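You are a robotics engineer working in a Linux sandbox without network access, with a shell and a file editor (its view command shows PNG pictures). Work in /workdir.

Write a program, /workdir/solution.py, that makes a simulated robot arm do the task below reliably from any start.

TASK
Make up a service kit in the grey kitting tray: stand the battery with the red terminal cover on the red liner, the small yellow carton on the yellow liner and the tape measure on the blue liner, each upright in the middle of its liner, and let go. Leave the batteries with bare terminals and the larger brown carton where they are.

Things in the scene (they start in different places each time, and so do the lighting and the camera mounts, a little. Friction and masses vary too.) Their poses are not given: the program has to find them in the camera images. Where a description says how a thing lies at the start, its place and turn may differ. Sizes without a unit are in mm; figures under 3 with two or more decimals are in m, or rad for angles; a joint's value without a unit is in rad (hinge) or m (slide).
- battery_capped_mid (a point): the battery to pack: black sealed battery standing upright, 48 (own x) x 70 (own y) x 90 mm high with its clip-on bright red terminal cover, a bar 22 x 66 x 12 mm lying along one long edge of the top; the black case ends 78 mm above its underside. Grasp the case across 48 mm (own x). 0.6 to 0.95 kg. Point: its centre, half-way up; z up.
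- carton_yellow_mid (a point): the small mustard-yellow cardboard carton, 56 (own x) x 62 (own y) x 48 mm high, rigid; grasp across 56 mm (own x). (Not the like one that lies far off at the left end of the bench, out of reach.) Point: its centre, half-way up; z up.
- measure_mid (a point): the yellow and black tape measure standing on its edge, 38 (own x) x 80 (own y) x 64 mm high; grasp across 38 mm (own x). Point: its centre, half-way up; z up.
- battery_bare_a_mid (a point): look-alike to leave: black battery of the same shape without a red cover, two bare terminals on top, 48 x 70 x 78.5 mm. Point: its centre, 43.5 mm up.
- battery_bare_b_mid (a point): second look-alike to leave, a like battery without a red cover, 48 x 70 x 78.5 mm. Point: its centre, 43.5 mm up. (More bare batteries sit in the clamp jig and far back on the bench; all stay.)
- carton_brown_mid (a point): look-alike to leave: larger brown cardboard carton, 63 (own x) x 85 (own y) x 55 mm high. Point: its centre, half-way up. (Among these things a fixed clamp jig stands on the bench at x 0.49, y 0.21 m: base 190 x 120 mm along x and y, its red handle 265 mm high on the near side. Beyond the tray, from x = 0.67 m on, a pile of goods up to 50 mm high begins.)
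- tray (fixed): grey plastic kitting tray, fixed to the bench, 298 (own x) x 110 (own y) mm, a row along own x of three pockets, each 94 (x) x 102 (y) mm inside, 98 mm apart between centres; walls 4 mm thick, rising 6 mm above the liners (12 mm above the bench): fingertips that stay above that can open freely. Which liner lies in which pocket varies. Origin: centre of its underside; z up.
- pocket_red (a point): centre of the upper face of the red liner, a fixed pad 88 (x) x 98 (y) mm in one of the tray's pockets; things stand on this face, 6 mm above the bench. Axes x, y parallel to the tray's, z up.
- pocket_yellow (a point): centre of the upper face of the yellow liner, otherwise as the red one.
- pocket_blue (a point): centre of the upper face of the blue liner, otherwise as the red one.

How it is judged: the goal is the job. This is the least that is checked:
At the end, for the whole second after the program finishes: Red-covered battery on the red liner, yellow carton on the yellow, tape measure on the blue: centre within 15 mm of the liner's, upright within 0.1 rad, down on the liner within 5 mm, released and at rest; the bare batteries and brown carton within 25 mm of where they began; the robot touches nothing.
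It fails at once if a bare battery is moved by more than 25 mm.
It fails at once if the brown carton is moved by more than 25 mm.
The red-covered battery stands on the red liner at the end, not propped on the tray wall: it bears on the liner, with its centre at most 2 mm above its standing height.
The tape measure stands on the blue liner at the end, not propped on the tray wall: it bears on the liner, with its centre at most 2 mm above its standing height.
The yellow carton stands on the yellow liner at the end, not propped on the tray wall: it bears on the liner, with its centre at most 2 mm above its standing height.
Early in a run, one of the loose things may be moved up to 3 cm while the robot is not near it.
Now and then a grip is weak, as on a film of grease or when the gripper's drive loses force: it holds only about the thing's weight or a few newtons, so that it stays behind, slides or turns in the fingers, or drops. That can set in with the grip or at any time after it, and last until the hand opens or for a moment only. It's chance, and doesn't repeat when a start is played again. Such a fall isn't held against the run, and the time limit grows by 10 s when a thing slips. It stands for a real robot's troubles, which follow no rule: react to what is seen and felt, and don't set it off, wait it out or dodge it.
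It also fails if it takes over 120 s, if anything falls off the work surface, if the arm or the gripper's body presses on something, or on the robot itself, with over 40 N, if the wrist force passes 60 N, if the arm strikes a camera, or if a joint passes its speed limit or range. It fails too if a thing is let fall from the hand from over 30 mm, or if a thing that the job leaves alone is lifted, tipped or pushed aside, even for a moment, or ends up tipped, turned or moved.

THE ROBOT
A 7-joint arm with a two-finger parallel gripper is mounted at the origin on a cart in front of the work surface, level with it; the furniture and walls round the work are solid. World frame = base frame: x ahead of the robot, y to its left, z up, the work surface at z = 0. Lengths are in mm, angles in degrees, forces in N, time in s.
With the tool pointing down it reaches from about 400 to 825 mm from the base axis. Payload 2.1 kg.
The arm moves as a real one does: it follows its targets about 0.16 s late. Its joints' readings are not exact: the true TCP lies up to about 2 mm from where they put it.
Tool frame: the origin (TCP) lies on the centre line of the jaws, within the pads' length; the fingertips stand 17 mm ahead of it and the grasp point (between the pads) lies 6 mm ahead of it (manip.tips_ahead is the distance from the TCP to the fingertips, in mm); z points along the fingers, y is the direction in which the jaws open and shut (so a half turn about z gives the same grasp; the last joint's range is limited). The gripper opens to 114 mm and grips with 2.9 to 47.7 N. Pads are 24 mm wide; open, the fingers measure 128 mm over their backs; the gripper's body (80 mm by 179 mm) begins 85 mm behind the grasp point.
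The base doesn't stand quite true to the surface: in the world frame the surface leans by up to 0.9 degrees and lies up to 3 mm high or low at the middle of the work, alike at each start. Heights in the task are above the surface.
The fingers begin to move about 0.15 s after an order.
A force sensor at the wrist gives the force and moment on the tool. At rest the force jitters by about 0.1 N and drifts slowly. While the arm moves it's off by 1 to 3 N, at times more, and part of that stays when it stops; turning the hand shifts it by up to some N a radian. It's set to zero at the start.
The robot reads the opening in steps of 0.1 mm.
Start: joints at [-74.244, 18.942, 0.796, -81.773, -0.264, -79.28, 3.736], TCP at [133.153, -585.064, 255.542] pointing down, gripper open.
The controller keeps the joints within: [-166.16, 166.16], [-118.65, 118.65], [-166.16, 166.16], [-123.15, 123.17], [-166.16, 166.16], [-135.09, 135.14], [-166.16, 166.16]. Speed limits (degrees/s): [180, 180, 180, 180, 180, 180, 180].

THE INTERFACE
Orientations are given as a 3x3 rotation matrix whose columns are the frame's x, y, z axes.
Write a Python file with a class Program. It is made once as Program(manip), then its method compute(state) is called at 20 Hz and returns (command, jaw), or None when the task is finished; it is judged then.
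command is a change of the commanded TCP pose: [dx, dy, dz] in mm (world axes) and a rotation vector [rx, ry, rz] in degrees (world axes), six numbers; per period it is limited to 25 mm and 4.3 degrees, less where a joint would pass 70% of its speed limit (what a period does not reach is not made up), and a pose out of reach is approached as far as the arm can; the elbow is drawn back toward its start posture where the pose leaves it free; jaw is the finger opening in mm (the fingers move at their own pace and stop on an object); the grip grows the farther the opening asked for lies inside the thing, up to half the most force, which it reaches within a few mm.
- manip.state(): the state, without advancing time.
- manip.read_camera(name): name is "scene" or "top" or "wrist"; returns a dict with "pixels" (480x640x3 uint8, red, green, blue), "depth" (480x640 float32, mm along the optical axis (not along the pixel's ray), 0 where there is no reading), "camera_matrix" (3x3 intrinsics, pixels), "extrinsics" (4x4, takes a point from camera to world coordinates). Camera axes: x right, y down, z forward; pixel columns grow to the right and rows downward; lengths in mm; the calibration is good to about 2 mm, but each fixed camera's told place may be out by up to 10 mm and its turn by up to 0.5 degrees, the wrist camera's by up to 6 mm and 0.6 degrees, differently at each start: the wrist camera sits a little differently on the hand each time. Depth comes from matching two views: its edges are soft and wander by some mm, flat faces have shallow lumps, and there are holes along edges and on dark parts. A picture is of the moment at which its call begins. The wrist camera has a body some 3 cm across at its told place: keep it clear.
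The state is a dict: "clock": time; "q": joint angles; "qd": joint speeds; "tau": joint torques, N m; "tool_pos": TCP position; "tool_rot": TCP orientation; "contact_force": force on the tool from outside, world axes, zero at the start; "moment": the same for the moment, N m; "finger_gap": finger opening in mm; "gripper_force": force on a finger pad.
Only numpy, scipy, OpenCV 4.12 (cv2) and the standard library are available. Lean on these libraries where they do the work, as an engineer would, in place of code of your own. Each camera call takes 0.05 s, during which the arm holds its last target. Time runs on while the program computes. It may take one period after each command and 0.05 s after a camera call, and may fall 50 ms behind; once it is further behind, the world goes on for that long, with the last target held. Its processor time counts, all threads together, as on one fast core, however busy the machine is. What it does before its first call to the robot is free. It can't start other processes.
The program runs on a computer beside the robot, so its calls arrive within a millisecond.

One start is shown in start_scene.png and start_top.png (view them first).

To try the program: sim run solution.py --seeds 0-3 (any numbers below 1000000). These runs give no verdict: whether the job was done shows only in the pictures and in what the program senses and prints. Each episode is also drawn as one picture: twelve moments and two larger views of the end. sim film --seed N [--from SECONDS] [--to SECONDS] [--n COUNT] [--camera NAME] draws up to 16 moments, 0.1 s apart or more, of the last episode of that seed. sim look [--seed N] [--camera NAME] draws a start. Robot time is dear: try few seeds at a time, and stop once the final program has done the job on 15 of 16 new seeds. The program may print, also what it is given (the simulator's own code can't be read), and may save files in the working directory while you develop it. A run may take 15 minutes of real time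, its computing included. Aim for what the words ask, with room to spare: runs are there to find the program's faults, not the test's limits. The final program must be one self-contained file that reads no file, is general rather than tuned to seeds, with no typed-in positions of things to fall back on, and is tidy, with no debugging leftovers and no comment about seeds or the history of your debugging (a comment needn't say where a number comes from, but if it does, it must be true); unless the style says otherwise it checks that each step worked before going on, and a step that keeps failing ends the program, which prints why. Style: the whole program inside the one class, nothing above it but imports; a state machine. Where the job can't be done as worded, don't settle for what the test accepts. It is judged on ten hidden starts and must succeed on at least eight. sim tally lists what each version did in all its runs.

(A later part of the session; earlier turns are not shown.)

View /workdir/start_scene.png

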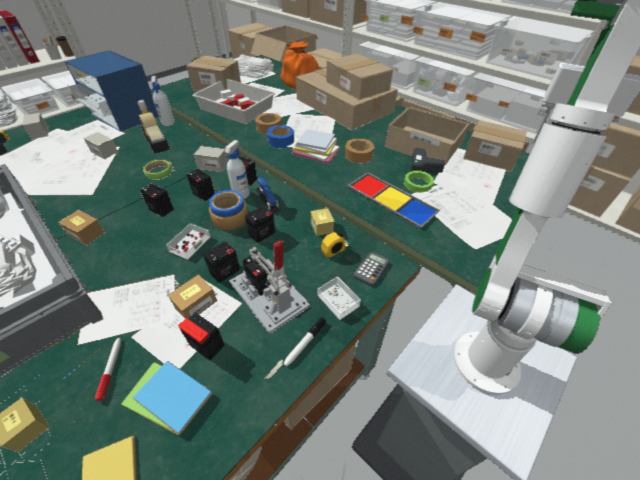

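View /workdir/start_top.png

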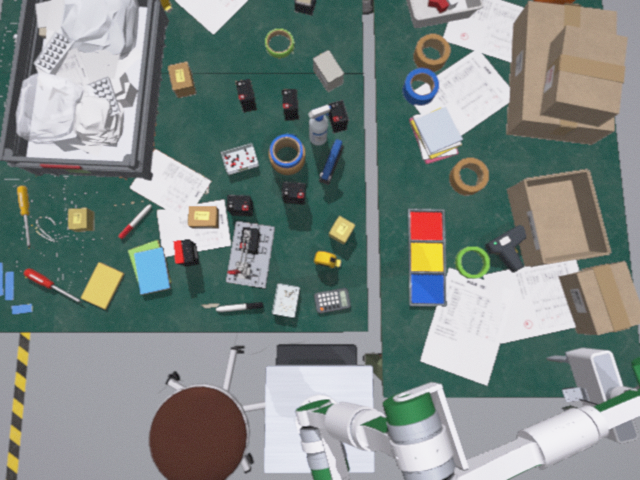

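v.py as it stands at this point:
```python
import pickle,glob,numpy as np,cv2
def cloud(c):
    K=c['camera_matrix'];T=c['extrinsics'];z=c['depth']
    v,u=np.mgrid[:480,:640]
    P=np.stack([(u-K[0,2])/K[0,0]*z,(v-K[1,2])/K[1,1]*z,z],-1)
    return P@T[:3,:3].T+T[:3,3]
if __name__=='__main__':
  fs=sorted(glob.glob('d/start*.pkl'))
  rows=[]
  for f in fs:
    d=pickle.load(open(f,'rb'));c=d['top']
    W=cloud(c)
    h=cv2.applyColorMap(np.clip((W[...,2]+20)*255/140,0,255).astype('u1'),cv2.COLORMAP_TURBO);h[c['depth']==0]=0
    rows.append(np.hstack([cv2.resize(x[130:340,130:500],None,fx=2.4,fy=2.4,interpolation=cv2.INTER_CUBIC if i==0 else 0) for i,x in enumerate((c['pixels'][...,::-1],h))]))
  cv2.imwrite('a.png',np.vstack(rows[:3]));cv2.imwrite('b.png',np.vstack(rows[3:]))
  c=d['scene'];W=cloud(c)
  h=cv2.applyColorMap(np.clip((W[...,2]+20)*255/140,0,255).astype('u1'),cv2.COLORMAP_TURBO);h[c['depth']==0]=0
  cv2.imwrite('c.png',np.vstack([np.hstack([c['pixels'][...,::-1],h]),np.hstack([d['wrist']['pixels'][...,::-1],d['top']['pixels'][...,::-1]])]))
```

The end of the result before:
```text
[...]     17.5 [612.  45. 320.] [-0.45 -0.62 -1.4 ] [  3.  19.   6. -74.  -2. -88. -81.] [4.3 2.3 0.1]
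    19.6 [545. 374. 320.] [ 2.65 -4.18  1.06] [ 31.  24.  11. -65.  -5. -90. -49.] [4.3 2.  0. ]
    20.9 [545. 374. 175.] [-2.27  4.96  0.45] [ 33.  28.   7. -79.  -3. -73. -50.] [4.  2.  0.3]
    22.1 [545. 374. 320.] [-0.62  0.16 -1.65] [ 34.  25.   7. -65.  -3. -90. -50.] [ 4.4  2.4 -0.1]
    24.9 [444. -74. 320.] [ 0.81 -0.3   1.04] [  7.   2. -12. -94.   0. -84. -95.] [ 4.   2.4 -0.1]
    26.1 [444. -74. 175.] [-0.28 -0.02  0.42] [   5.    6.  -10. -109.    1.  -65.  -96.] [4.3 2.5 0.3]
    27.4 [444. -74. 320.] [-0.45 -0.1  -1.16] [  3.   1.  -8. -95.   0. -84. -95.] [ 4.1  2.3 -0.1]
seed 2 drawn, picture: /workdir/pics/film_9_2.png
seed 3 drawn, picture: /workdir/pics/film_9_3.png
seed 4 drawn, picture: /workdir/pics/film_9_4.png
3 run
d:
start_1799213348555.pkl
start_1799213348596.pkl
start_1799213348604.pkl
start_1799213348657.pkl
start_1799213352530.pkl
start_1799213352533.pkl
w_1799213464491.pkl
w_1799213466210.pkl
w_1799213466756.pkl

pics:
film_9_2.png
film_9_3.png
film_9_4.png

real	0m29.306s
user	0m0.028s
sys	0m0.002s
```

```bash
cd /workdir; cat > v3.py <<'E'
import pickle,glob,numpy as np,cv2
from v import cloud
fs=sorted(glob.glob('d/w_*.pkl'))
def pair(c):
    W=cloud(c);h=cv2.applyColorMap(np.clip((W[...,2]+20)*255/140,0,255).astype('u1'),cv2.COLORMAP_TURBO);h[c['depth']==0]=0
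    return np.vstack([c['pixels'][...,::-1],h])
for k,f in enumerate(fs):
    d=pickle.load(open(f,'rb'));S={n:c for n,c,st in d['shots']}
    cv2.imwrite('w%d.png'%k,np.vstack([np.hstack([pair(S[n]) for n in r]) for r in(('bat_lo','tape_lo','cart_lo'),('tray_lo','tape_hi','jaw50'))]))
import matplotlib;matplotlib.use('Agg');import matplotlib.pyplot as plt
L=d['log'];t=[a['clock'] for a,c in L];P=np.array([a['tool_pos'] for a,c in L]);C=P[0]+np.cumsum([c[0][:3] for a,c in L],0)
fig,ax=plt.subplots(4,figsize=(16,12));ax[0].plot(t,P);ax[1].plot(t[4:],P[4:]-(C[:-4]*.2+C[1:-3]*.8));ax[2].plot(t,[a['contact_force'] for a,c in L]);ax[3].plot(t,[a['finger_gap'] for a,c in L]);ax[1].grid();plt.savefig('p.png')
E
python3 v3.py
```

View /workdir/w0.png

View /workdir/w2.png

View /workdir/pics/film_9_2.png

```text
Traceback (most recent call last):
  File "/workdir/v3.py", line 10, in <module>
    import matplotlib;matplotlib.use('Agg');import matplotlib.pyplot as plt
    ^^^^^^^^^^^^^^^^^
ModuleNotFoundError: No module named 'matplotlib'
```

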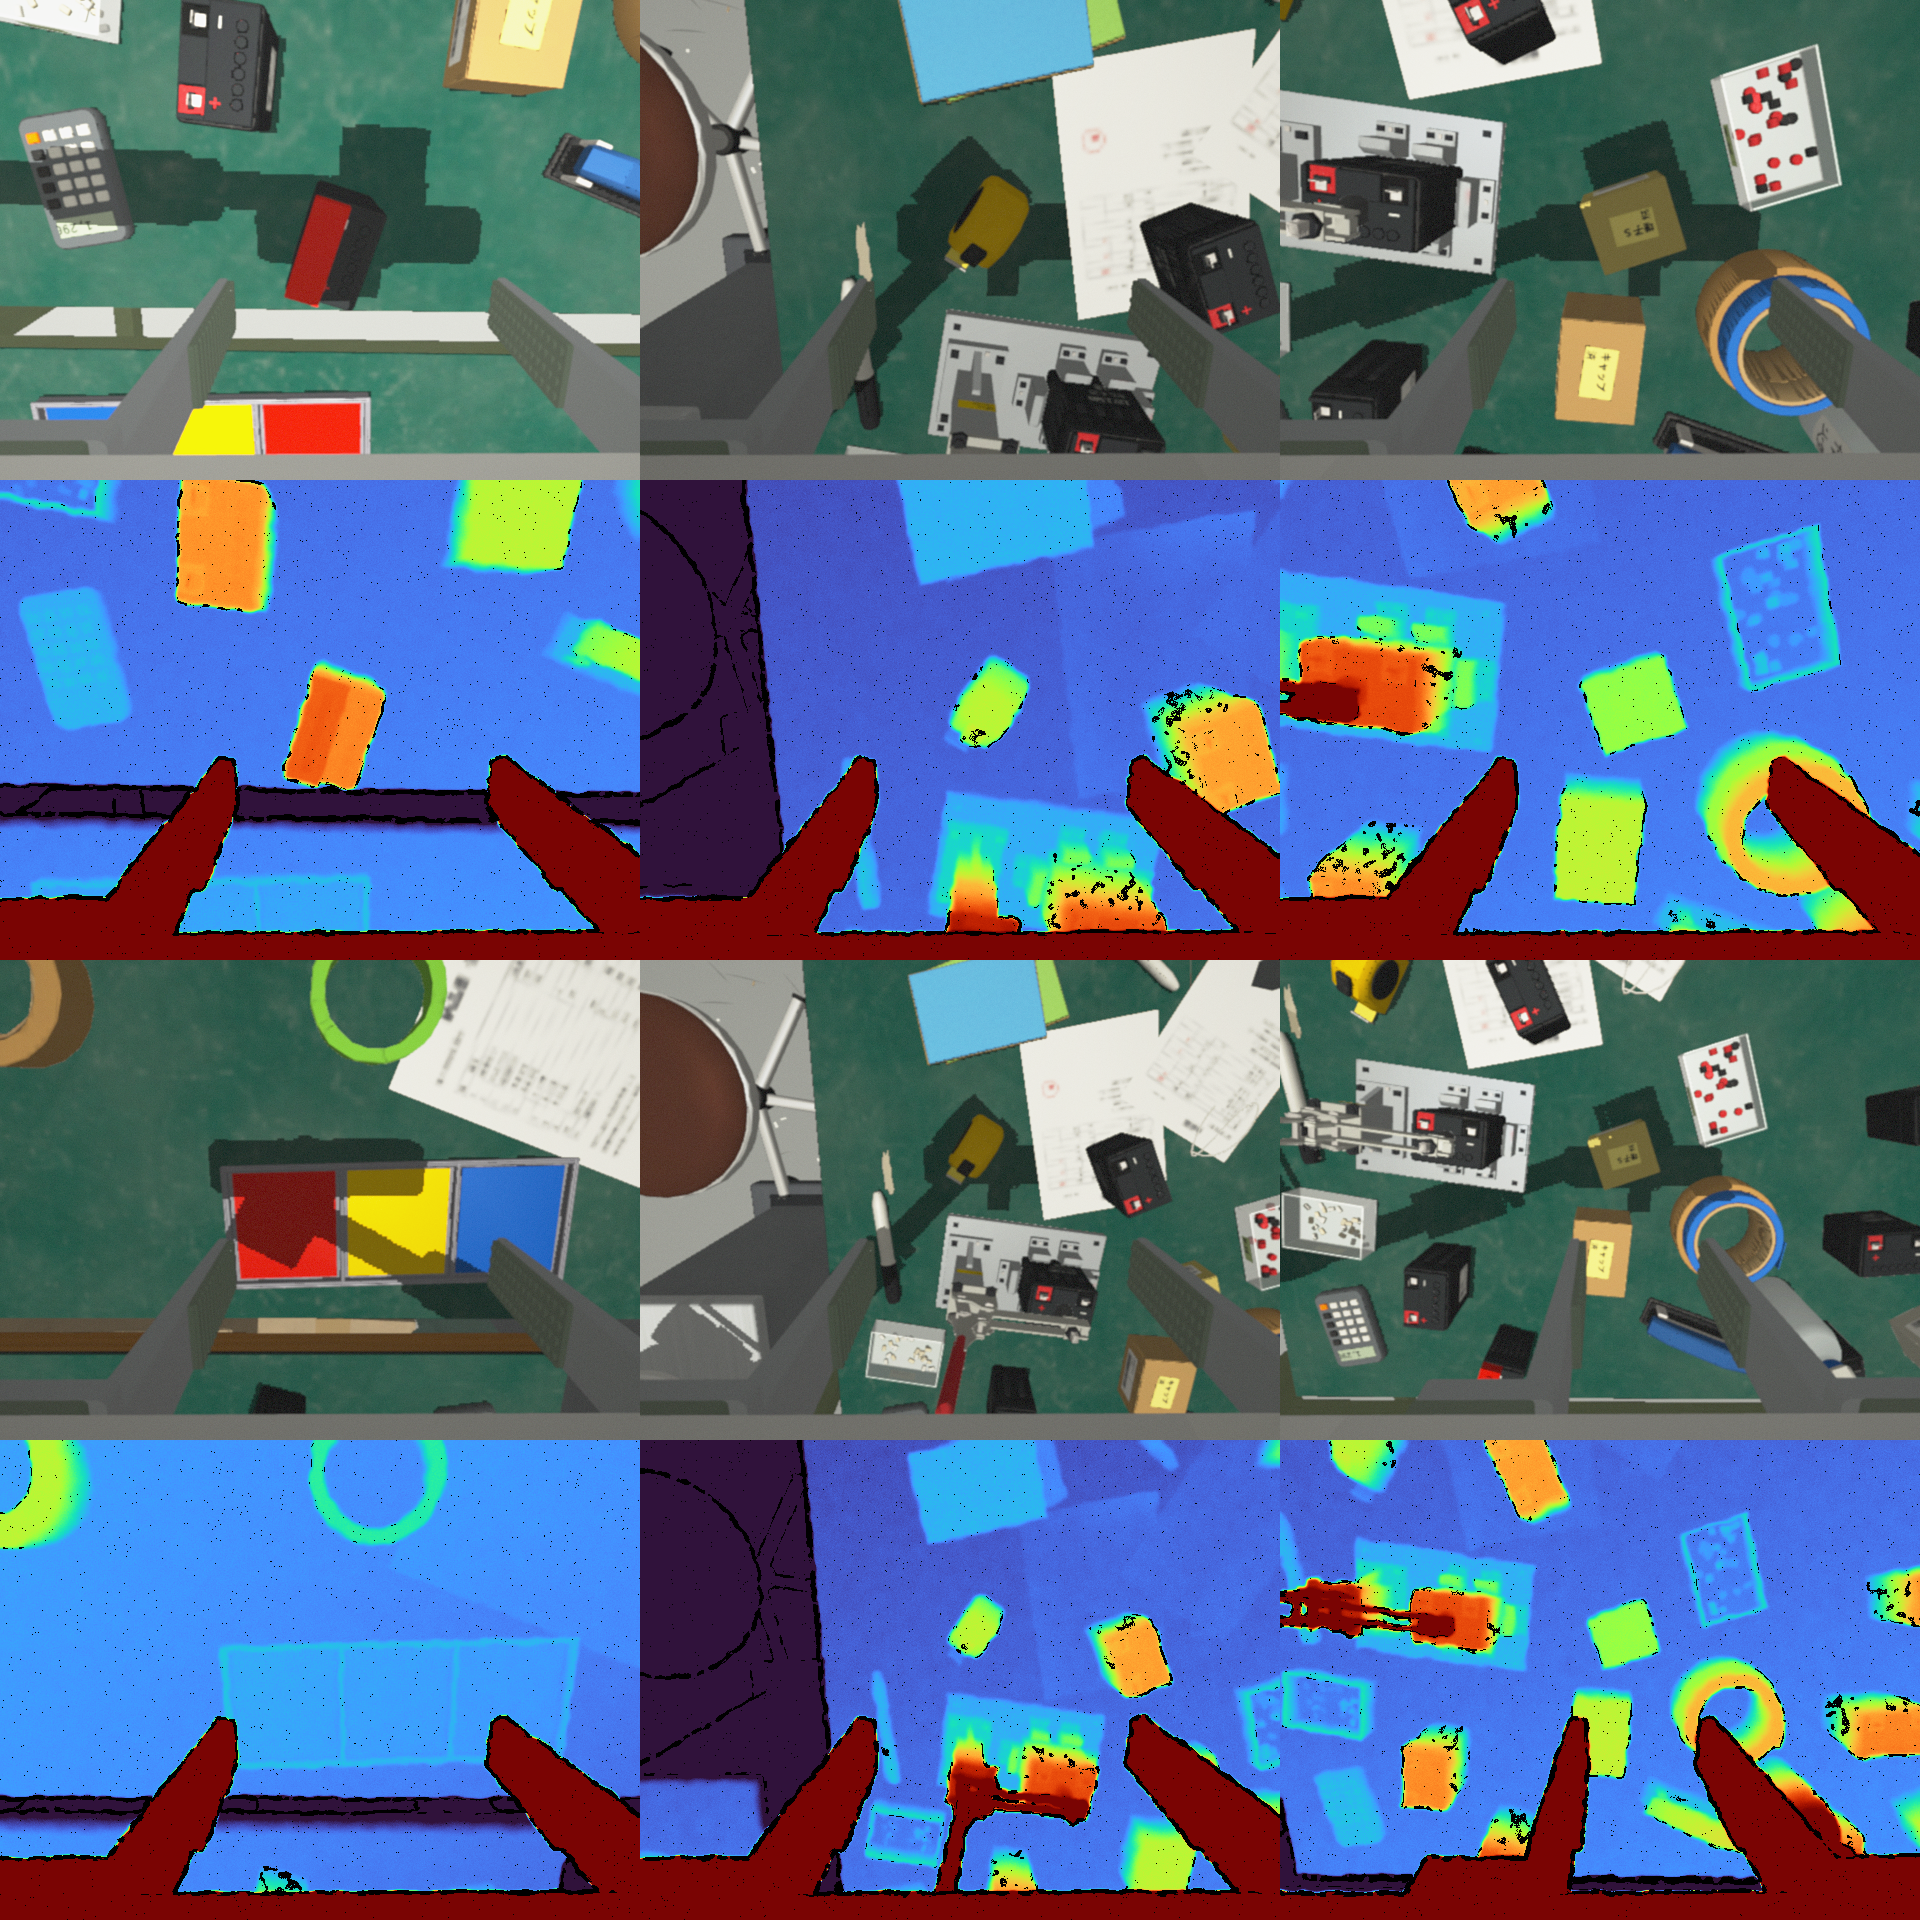

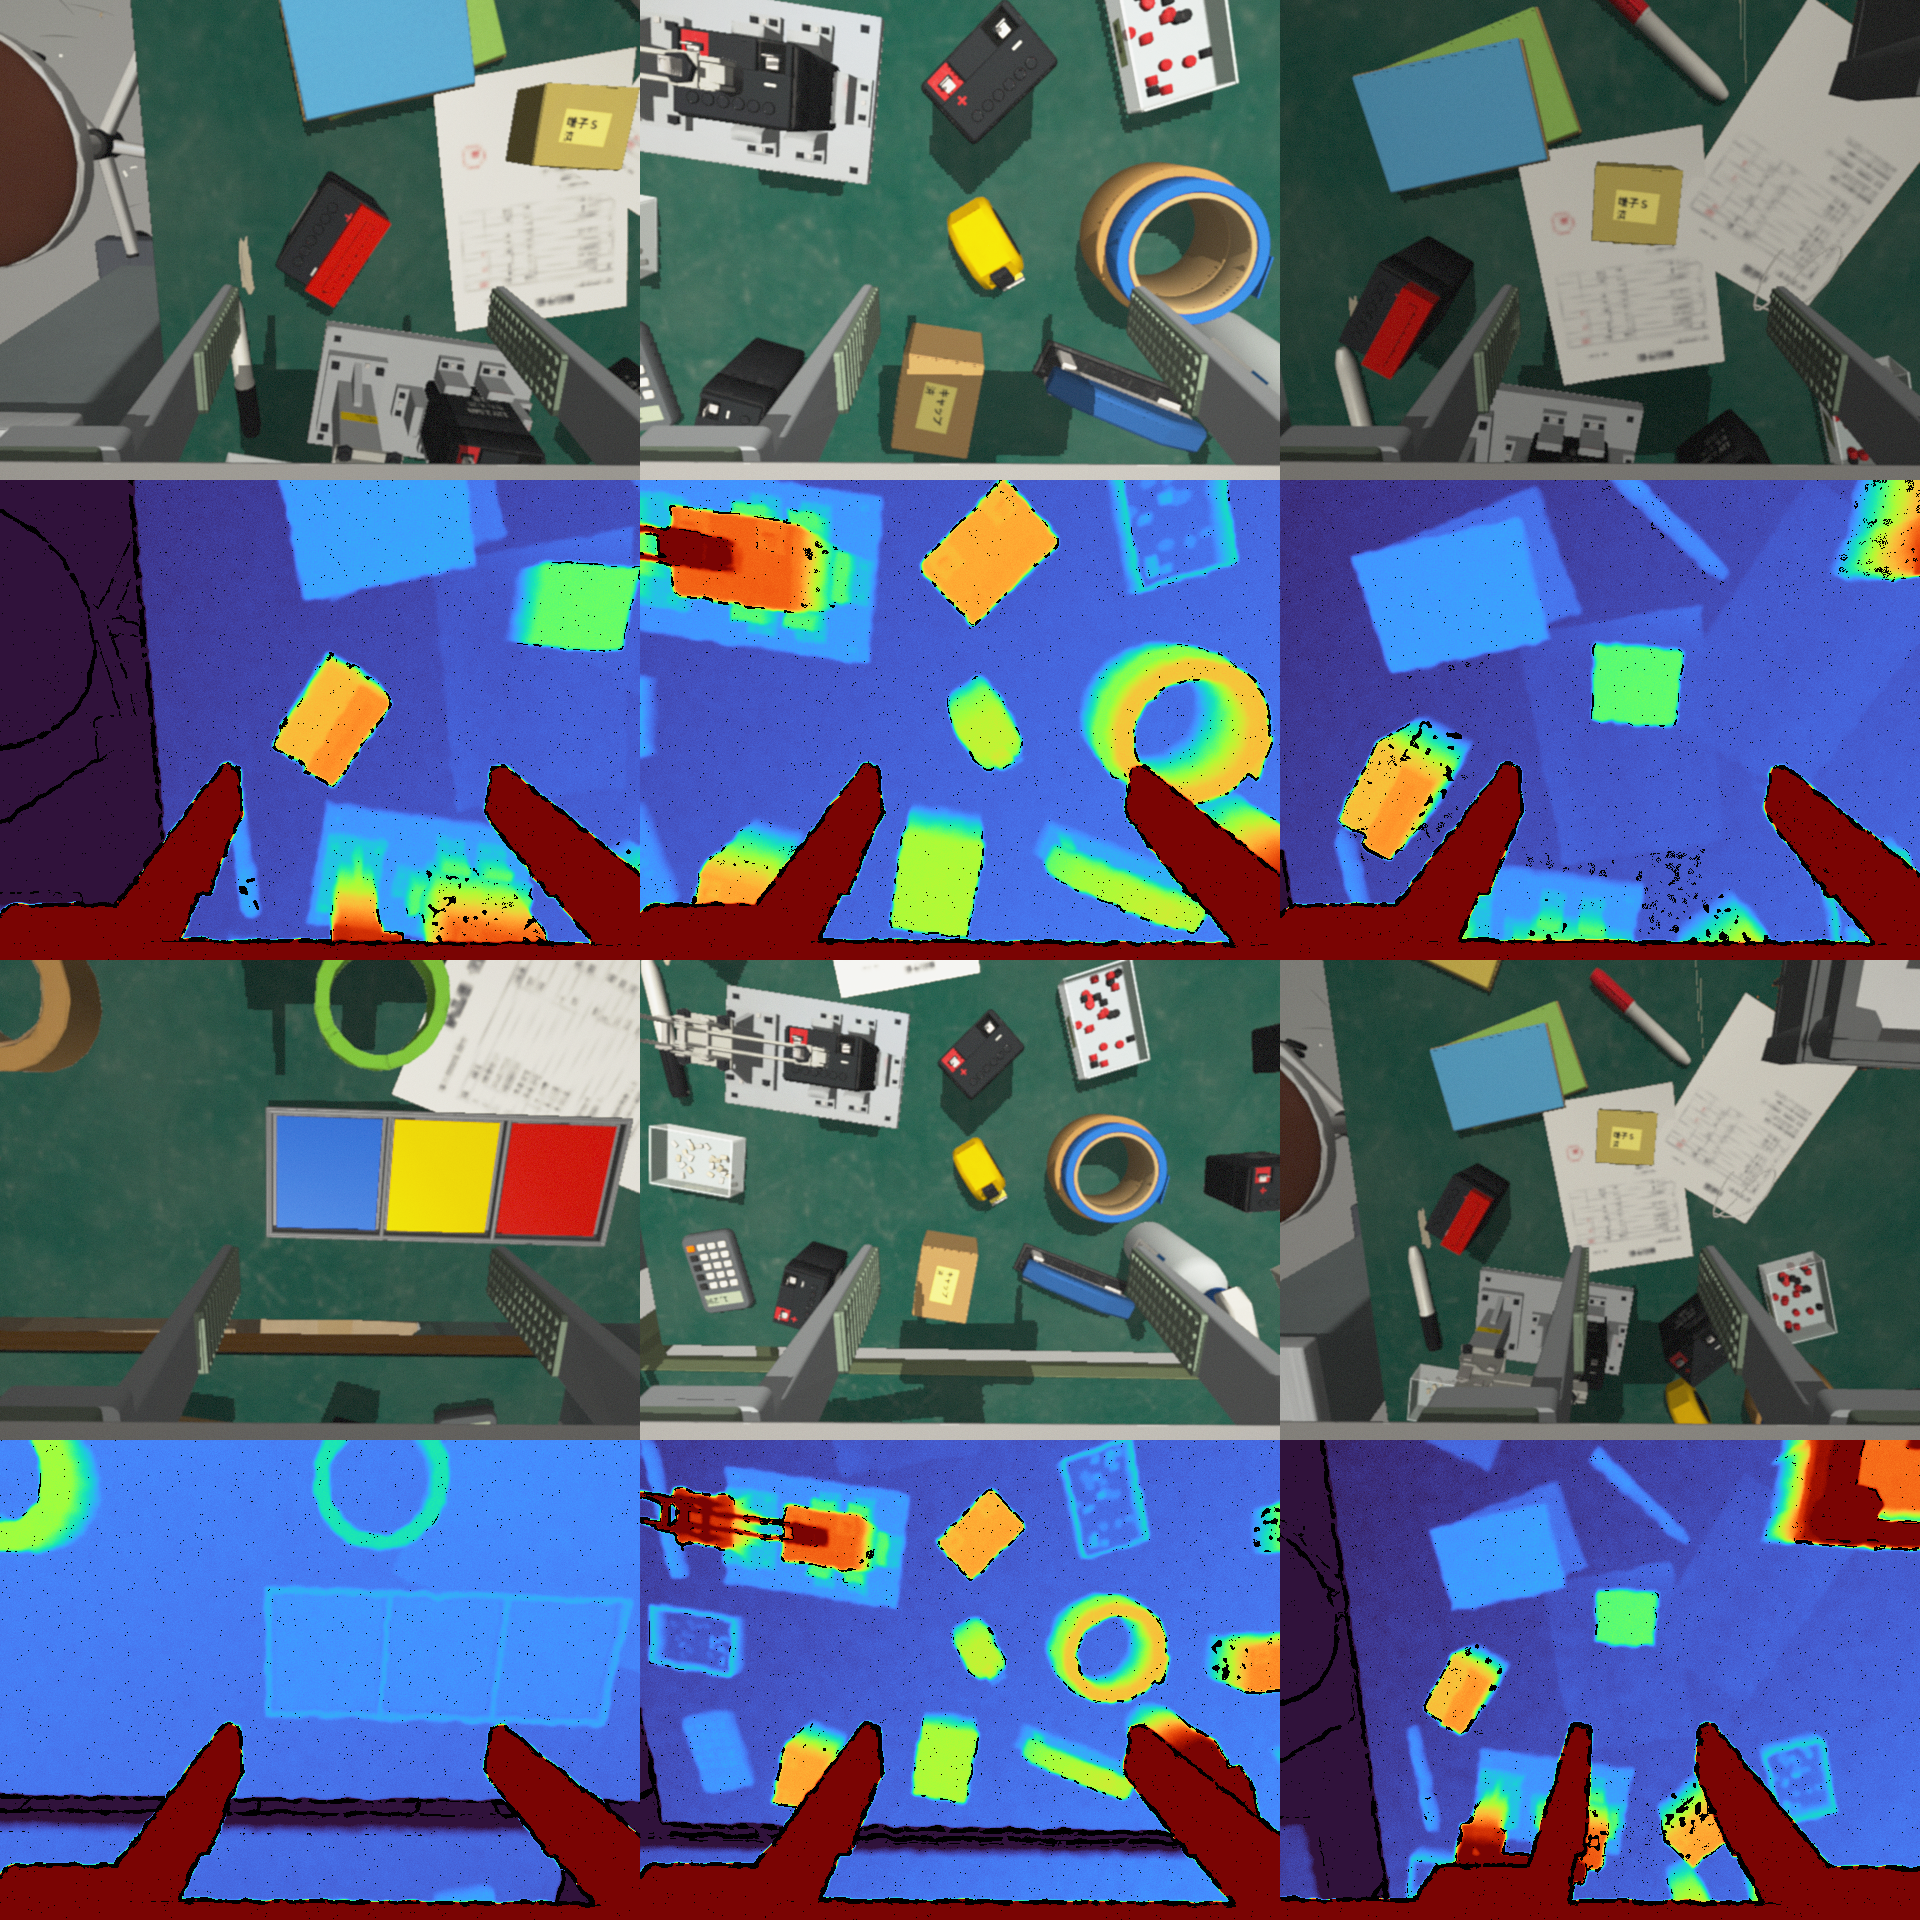

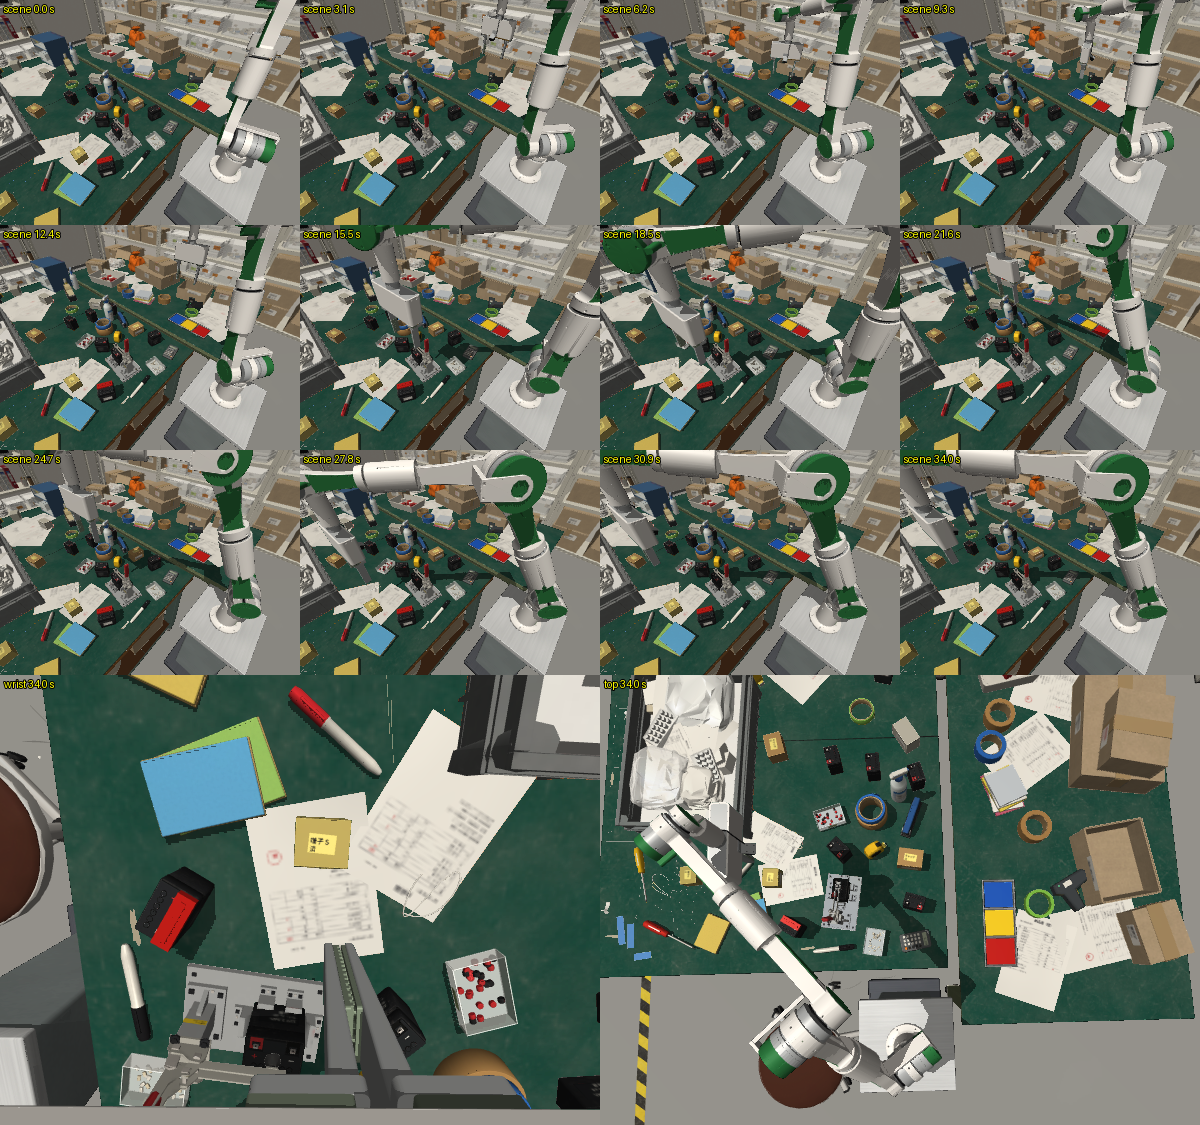

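```bash
cd /workdir; cat > v4.py <<'E'
import pickle,glob,numpy as np,cv2
from v import cloud
np.set_printoptions(suppress=True,linewidth=200)
fs=sorted(glob.glob('d/w_*.pkl'))
d=pickle.load(open(fs[0],'rb'))
L=d['log'];t=np.array([a['clock'] for a,c in L]);P=np.array([a['tool_pos'] for a,c in L]);C=P[0]+np.cumsum([c[0][:3] for a,c in L],0)
for i in list(range(240,345,3)): print(round(t[i],2),C[i].round(1),(P[i]-C[i]).round(1),L[i][0]['contact_force'].round(1),L[i][0]['q'][2].round(1))
print([round(a['finger_gap'],1) for a,c in L[-82:]])
ims=[]
for f in fs:
    d=pickle.load(open(f,'rb'));print(f);row=[]
    for n,c,st in d['shots']:
        W=cloud(c);H,S,V=cv2.split(cv2.cvtColor(c['pixels'],cv2.COLOR_RGB2HSV));ok=c['depth']>0
        g=ok&(H>65)&(H<95)&(S>60)&(abs(W[...,2])<25)&(c['depth']>220);Q=W[g]
        A=np.c_[Q[:,0]-st['tool_pos'][0],Q[:,1]-st['tool_pos'][1],np.ones(len(Q))];co=np.linalg.lstsq(A,Q[:,2],rcond=None)[0]
        h=W[...,2]-(W[...,0]-st['tool_pos'][0])*co[0]-(W[...,1]-st['tool_pos'][1])*co[1]-co[2]
        s=''
        if 'tray' in n:
            for m in (((H<8)|(H>172)),(H>22)&(H<35),(H>100)&(H<120)):
                m=m&(S>130)&ok&(abs(h-6)<5);k,l,stt,_=cv2.connectedComponentsWithStats(m.astype('u1'));q=W[l==1+stt[1:,4].argmax()]
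                r=cv2.minAreaRect(q[:,:2].astype('f4'));s+=str(np.r_[r[0],r[1],r[2],q[:,2].mean()].round(1))
        print(n,st['tool_pos'].round(),co.round(4),s)
        if n.endswith('_lo') and 'tray' not in n:
            R=W[...,:2]-st['tool_pos'][:2];m=ok&(abs(R).max(-1)<60)&(h<110)
            im=np.zeros((120,120,3),'u1');hm=im.copy();ij=(R[m]+60).astype(int);o=np.argsort(h[m])
            im[ij[o,0],ij[o,1]]=c['pixels'][m][o][:,::-1];hm[ij[o,0],ij[o,1]]=cv2.applyColorMap(np.clip(h[m][o]*2.55,0,255).astype('u1')[None],cv2.COLORMAP_TURBO)[0]
            row+= [im,hm]
            mm=m&(abs(R).max(-1)<25)&(h>30);print('    hsv',np.percentile(np.c_[H[mm],S[mm],V[mm],h[mm]],[5,25,50,75,95],axis=0).T.round(1).tolist())
    ims.append(np.hstack(row))
cv2.imwrite('a.png',cv2.resize(np.vstack(ims),None,fx=2.6,fy=2.6,interpolation=0))
E
python3 v4.py
```

View /workdir/a.png

```text
12.3 [ 482.8 -329.5  317.7] [-1.9 -1.1 -0.5] [-1.8 -1.2  0.1] 7.8
12.45 [ 482.8 -329.5  317.7] [-2.1 -0.9  0.8] [-1.4 -1.5 -0.3] 7.4
12.6 [ 484.  -325.3  317.7] [-3.3 -5.1  1.5] [-1.5 -1.2 -0.1] 7.1
12.75 [ 489.7 -305.2  317.8] [ -8.4 -23.5   2.8] [-1.4 -2.  -0.6] 6.7
12.9 [ 498.9 -272.7  317.9] [-14.4 -43.2   3.7] [-0.2 -1.2 -0.5] 6.5
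13.05 [ 510.4 -232.5  318. ] [-17.2 -54.    3.1] [-1.1 -1.9 -0.1] 7.0
13.2 [ 522.7 -189.3  318.2] [-18.2 -59.5   3.2] [-2.3 -1.  -0.5] 7.8
13.35 [ 534.5 -147.5  318.4] [-17.7 -58.7   3.3] [-1.8 -2.5  2.2] 8.8
13.5 [ 544.6 -112.   318.5] [-15.  -50.6   3.3] [-0.3  0.6 -0.6] 10.1
13.65 [551.6 -87.3 318.6] [-10.3 -33.7   3.3] [ 0.1 -0.8 -0.9] 11.3
13.8 [554.3 -78.  318.6] [ -6.9 -14.8   3.3] [-2.2 -1.6  0.8] 11.8
13.95 [554.3 -78.  318.6] [-3.5 -0.7  3. ] [-1.7 -0.6 -0.1] 11.8
14.1 [554.3 -78.  318.6] [-2.5  0.1  2.5] [-2.  -0.9 -0.2] 11.2
14.25 [554.3 -78.  318.6] [-2.6 -3.1  2.2] [-1.5 -1.2 -0.6] 10.5
14.45 [554.3 -77.7 310.6] [-2.9 -4.2 10.1] [-1.6 -0.9 -0.4] 9.6
14.6 [554.6 -76.6 276.1] [-1.6 -1.7 41.3] [-1.6 -1.8  1. ] 9.5
14.75 [554.9 -75.2 230.2] [ 0.6 -1.1 60.7] [-1.7  0.8  0.7] 8.9
14.9 [555.3 -73.9 190.1] [ 0.8 -1.1 59.1] [-2.2 -2.2 -0.4] 8.1
15.05 [555.4 -73.3 172.9] [ 0.6  0.2 34.5] [-2.6 -2.5 -1. ] 7.4
15.2 [555.4 -73.3 172.9] [-0.1  1.   9.5] [-1.4 -1.1 -0.4] 6.9
15.35 [555.4 -73.3 172.9] [-0.7 -0.2  3.9] [-1.4 -1.1 -0.5] 6.3
15.5 [555.4 -73.3 172.9] [-1.3 -0.8  2.9] [-1.1 -1.1 -0.2] 5.8
15.7 [555.3 -73.6 180.9] [-1.9 -0.6 -5.8] [-0.9 -1.3 -0.2] 5.3
15.85 [554.9 -74.7 215. ] [ -4.7   0.7 -38. ] [-2.  -1.3 -2.1] 5.0
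16.0 [554.4 -76.2 260.5] [ -2.7   1.  -58.3] [ 0.3 -1.9 -1.3] 4.8
16.15 [554.  -77.5 300.3] [ -1.8   1.2 -56.6] [-1.7 -1.2 -0.8] 4.7
16.3 [553.8 -78.  317.4] [ -1.2   1.2 -32.2] [-1.6 -1.7  1.8] 4.6
16.45 [553.8 -78.  317.4] [-1.5  0.4 -7.3] [-1.6 -0.9  0.3] 4.5
16.6 [553.8 -78.  317.4] [-2.3 -1.  -1. ] [-1.8 -0.9 -0.4] 4.3
16.75 [553.8 -78.  317.4] [-2.3 -1.4  0.7] [-1.4 -1.5 -0.4] 4.1
16.9 [553.  -75.4 317.4] [-1.5 -3.9  1.4] [-1.5 -1.1 -0.4] 3.9
17.05 [549.5 -62.5 317.5] [  2.2 -15.3   2.9] [-1.4 -1.1  0.2] 3.7
17.2 [543.4 -40.2 317.5] [  5.8 -29.3   3.6] [-0.9 -1.1 -0.4] 3.5
17.35 [535.2 -10.2 317.6] [  7.9 -41.6   2.9] [-1.1 -2.6 -0.4] 3.7
17.5 [525.4  25.8 317.7] [ 10.7 -47.9   2.6] [-1.6 -1.9 -1.1] 4.5
[113.5, 113.5, 113.5, 113.5, 113.5, 113.5, 110.5, 105.2, 98.8, 92.4, 85.7, 81.9, 80.7, 80.2, 80.1, 80.1, 79.9, 79.9, 79.9, 79.9, 79.9, 79.9, 79.9, 79.9, 79.9, 79.9, 77.1, 71.6, 65.4, 58.8, 53.3, 51.2, 50.3, 50.2, 50.1, 50.1, 50.1, 50.1, 50.1, 50.1, 50.1, 50.1, 50.1, 50.1, 50.1, 50.1, 47.1, 41.6, 35.4, 28.8, 23.3, 21.2, 20.4, 20.2, 20.0, 20.0, 20.0, 20.0, 20.0, 20.0, 20.0, 20.0, 20.0, 20.0, 20.0, 20.0, 17.1, 11.7, 5.4, 1.8, 0.7, 0.4, 0.4, 0.4, 0.4, 0.4, 0.4, 0.4, 0.4, 0.4, 0.4, 0.4]
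d/w_1799213464491.pkl
tray_hi [ 478. -332.  320.] [ 0.0143 -0.0099  4.6256] [ 531.6 -284.    87.6   98.3    1.8   10.9][ 433.6 -287.2   88.    98.7    1.6    9.5][ 336.4 -289.8   88.7   97.5    1.5    8.1]
tray_lo [ 482. -328.  200.] [ 0.0139 -0.0101  4.4869] [ 530.5 -284.4   87.6   98.8    1.7   10.7][ 432.6 -287.3   88.4   99.1    1.7    9.4][ 334.7 -290.8   90.    97.8    2.7    8.1]
tray_lo0 [ 479. -329.  199.] [ 0.0044 -0.0101  4.4801] [ 530.  -285.4   87.7   97.7    1.7   10.3][ 431.8 -288.3   88.8   97.9    1.9    9.8][ 334.9 -291.2   91.5   97.3    1.8    9.3]
tray_lo90 [ 480. -330.  201.] [ 0.0052 -0.0194  4.4806] [ 531.4 -286.    88.1   98.1    1.7    9.9][ 433.1 -289.1   88.    98.2    1.6    9.4][ 335.2 -291.9   88.6   97.4    1.7    9. ]
bat_hi [551. -83. 321.] [ 0.0058 -0.0169  1.8424] 
bat_lo [554. -74. 175.] [ 0.0058 -0.0174  1.6169] 
    hsv [[0.0, 1.0, 10.0, 78.0, 150.0], [5.0, 15.0, 30.0, 206.0, 219.0], [43.0, 48.0, 52.0, 158.0, 161.0], [80.4, 82.3, 83.4, 90.2, 91.6]]
tape_hi [434. 353. 321.] [ 0.0044 -0.0159 -4.3156] 
tape_lo [431. 358. 175.] [ 0.0064 -0.0164 -4.45  ] 
    hsv [[22.0, 23.0, 23.0, 24.0, 70.0], [33.0, 217.0, 232.0, 234.0, 236.0], [32.0, 115.0, 119.0, 121.0, 124.0], [42.8, 54.6, 58.7, 59.8, 60.9]]
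cart_hi [680. 178. 321.] [ 0.0053 -0.0165 -0.3139] 
cart_lo [680. 176. 175.] [ 0.0055 -0.0174 -0.4719] 
    hsv [[23.0, 24.0, 25.0, 26.0, 27.0], [113.0, 120.0, 124.0, 127.0, 132.0], [104.0, 109.0, 111.0, 123.0, 140.0], [46.6, 47.6, 48.1, 48.7, 49.3]]
jaw80 [679. 178. 320.] [ 0.0055 -0.0164 -0.3248] 
jaw50 [679. 178. 320.] [ 0.0056 -0.0162 -0.3579] 
jaw20 [679. 178. 320.] [ 0.0056 -0.0164 -0.3297] 
jaw0 [679. 178. 320.] [ 0.0057 -0.0163 -0.3553] 
d/w_1799213466210.pkl
tray_hi [ 478. -332.  320.] [ 0.0117 -0.0098 -3.5557] [ 385.7 -285.2   98.4   88.5   80.5    0.8][ 579.6 -317.3   99.1   88.5   80.6    3.4][ 482.4 -301.1   98.    87.9   80.6    2.2]
tray_lo [ 482. -328.  200.] [ 0.0114 -0.0093 -3.4026] [ 385.2 -285.5   98.6   89.1   80.6    1.1][ 579.  -317.9   98.9   88.9   80.7    3.6][ 481.9 -301.4   98.7   88.1   80.4    2.3]
tray_lo0 [ 479. -329.  199.] [ 0.0036 -0.0128 -3.4137] [ 386.1 -286.3   97.9   90.8   80.7    1.4][ 579.6 -318.6   98.3   88.4   80.6    2.8][ 482.5 -302.4   98.    88.2   80.5    2.2]
tray_lo90 [ 480. -330.  201.] [ 0.0079 -0.0196 -3.4138] [ 386.5 -285.6   98.3   88.4   80.7    0.9][ 580.5 -317.9   98.3   89.3   80.5    3. ][ 483.6 -301.8   98.2   87.9   80.7    1.9]
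bat_hi [612.  42. 321.] [ 0.0086 -0.0164 -7.3803] 
bat_lo [612.  50. 175.] [ 0.0081 -0.0172 -7.333 ] 
    hsv [[0.0, 1.0, 2.0, 7.0, 176.0], [24.0, 55.0, 202.0, 212.0, 221.0], [45.0, 56.0, 171.0, 189.0, 246.0], [50.6, 82.3, 88.1, 90.5, 91.9]]
tape_hi [547. 371. 321.] [  0.0072  -0.016  -11.9894] 
tape_lo [542. 379. 175.] [  0.0082  -0.0164 -11.7915] 
    hsv [[20.0, 21.0, 22.0, 23.0, 24.0], [24.0, 168.0, 184.0, 206.0, 233.0], [50.0, 112.0, 129.0, 164.0, 192.0], [42.2, 52.5, 58.6, 60.0, 61.5]]
cart_hi [444. -74. 321.] [ 0.0087 -0.0174 -7.1882] 
cart_lo [443. -74. 175.] [ 0.0091 -0.0169 -6.9678] 
    hsv [[23.0, 24.0, 25.0, 26.0, 26.0], [117.0, 126.0, 129.0, 131.0, 135.0], [122.0, 153.0, 156.0, 192.0, 234.0], [46.3, 47.7, 48.2, 48.7, 49.5]]
jaw80 [444. -75. 321.] [ 0.0088 -0.0169 -7.2025] 
jaw50 [443. -74. 320.] [ 0.0086 -0.017  -7.2481] 
jaw20 [443. -74. 320.] [ 0.0086 -0.0166 -7.2408] 
jaw0 [443. -74. 320.] [ 0.0087 -0.0165 -7.2359] 
d/w_1799213466756.pkl
tray_hi [ 478. -332.  320.] [ 0.005  -0.0128  0.2978] [ 298.4 -325.    99.2   89.2   88.3    5.2][ 396.2 -327.4   99.3   88.8   88.8    5.7][ 494.1 -329.7   98.3   87.3   88.5    6.2]
tray_lo [ 482. -328.  200.] [ 0.0046 -0.0129  0.4359] [ 298.4 -325.2   99.2   91.    88.6    5.5][ 396.2 -327.4   99.3   89.    88.4    5.9][ 494.1 -329.9   98.5   87.6   88.8    6.5]
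tray_lo0 [ 479. -329.  199.] [ 0.0069 -0.0195  0.3786] [ 297.2 -333.7   99.3   92.2   88.7    4.9][ 394.4 -335.8   99.1   89.6   88.5    5.7][ 492.2 -338.2   98.2   87.9   88.6    6.6]
tray_lo90 [ 480. -330.  201.] [ 0.0144 -0.0165  0.2298] [ 304.4 -335.4   98.9   90.5   88.6    3.6][ 402.1 -337.8   99.4   88.8   88.6    5.1][ 500.5 -340.3   98.6   88.    88.6    6.6]
bat_hi [417. 366. 321.] [ 0.0135 -0.0124 -9.1149] 
bat_lo [416. 367. 175.] [ 0.0145 -0.0134 -8.9162] 
    hsv [[0.0, 1.0, 2.0, 90.0, 144.0], [10.0, 25.0, 228.0, 240.0, 244.0], [45.0, 52.0, 197.0, 204.0, 206.0], [81.2, 83.0, 89.4, 90.7, 92.0]]
tape_hi [666. 103. 321.] [ 0.0148 -0.0134 -3.9529] 
tape_lo [666. 101. 175.] [ 0.0155 -0.0146 -3.7337] 
    hsv [[23.0, 25.0, 28.0, 28.0, 28.0], [103.0, 244.0, 245.0, 245.0, 245.0], [80.0, 233.0, 247.0, 247.0, 247.0], [37.4, 50.6, 57.6, 59.7, 61.0]]
cart_hi [572. 419. 321.] [ 0.014  -0.0133 -8.6885] 
cart_lo [570. 423. 175.] [ 0.0139 -0.0135 -8.4582] 
    hsv [[23.0, 24.0, 24.0, 25.0, 26.0], [120.0, 132.0, 135.0, 138.0, 142.0], [126.0, 151.0, 153.0, 172.0, 196.0], [43.5, 47.7, 48.3, 48.8, 49.5]]
jaw80 [570. 420. 320.] [ 0.014  -0.0133 -8.6923] 
jaw50 [570. 421. 320.] [ 0.014  -0.0131 -8.7193] 
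jaw20 [570. 421. 319.] [ 0.0139 -0.0129 -8.721 ] 
jaw0 [570. 421. 319.] [ 0.014  -0.013  -8.7132]
```

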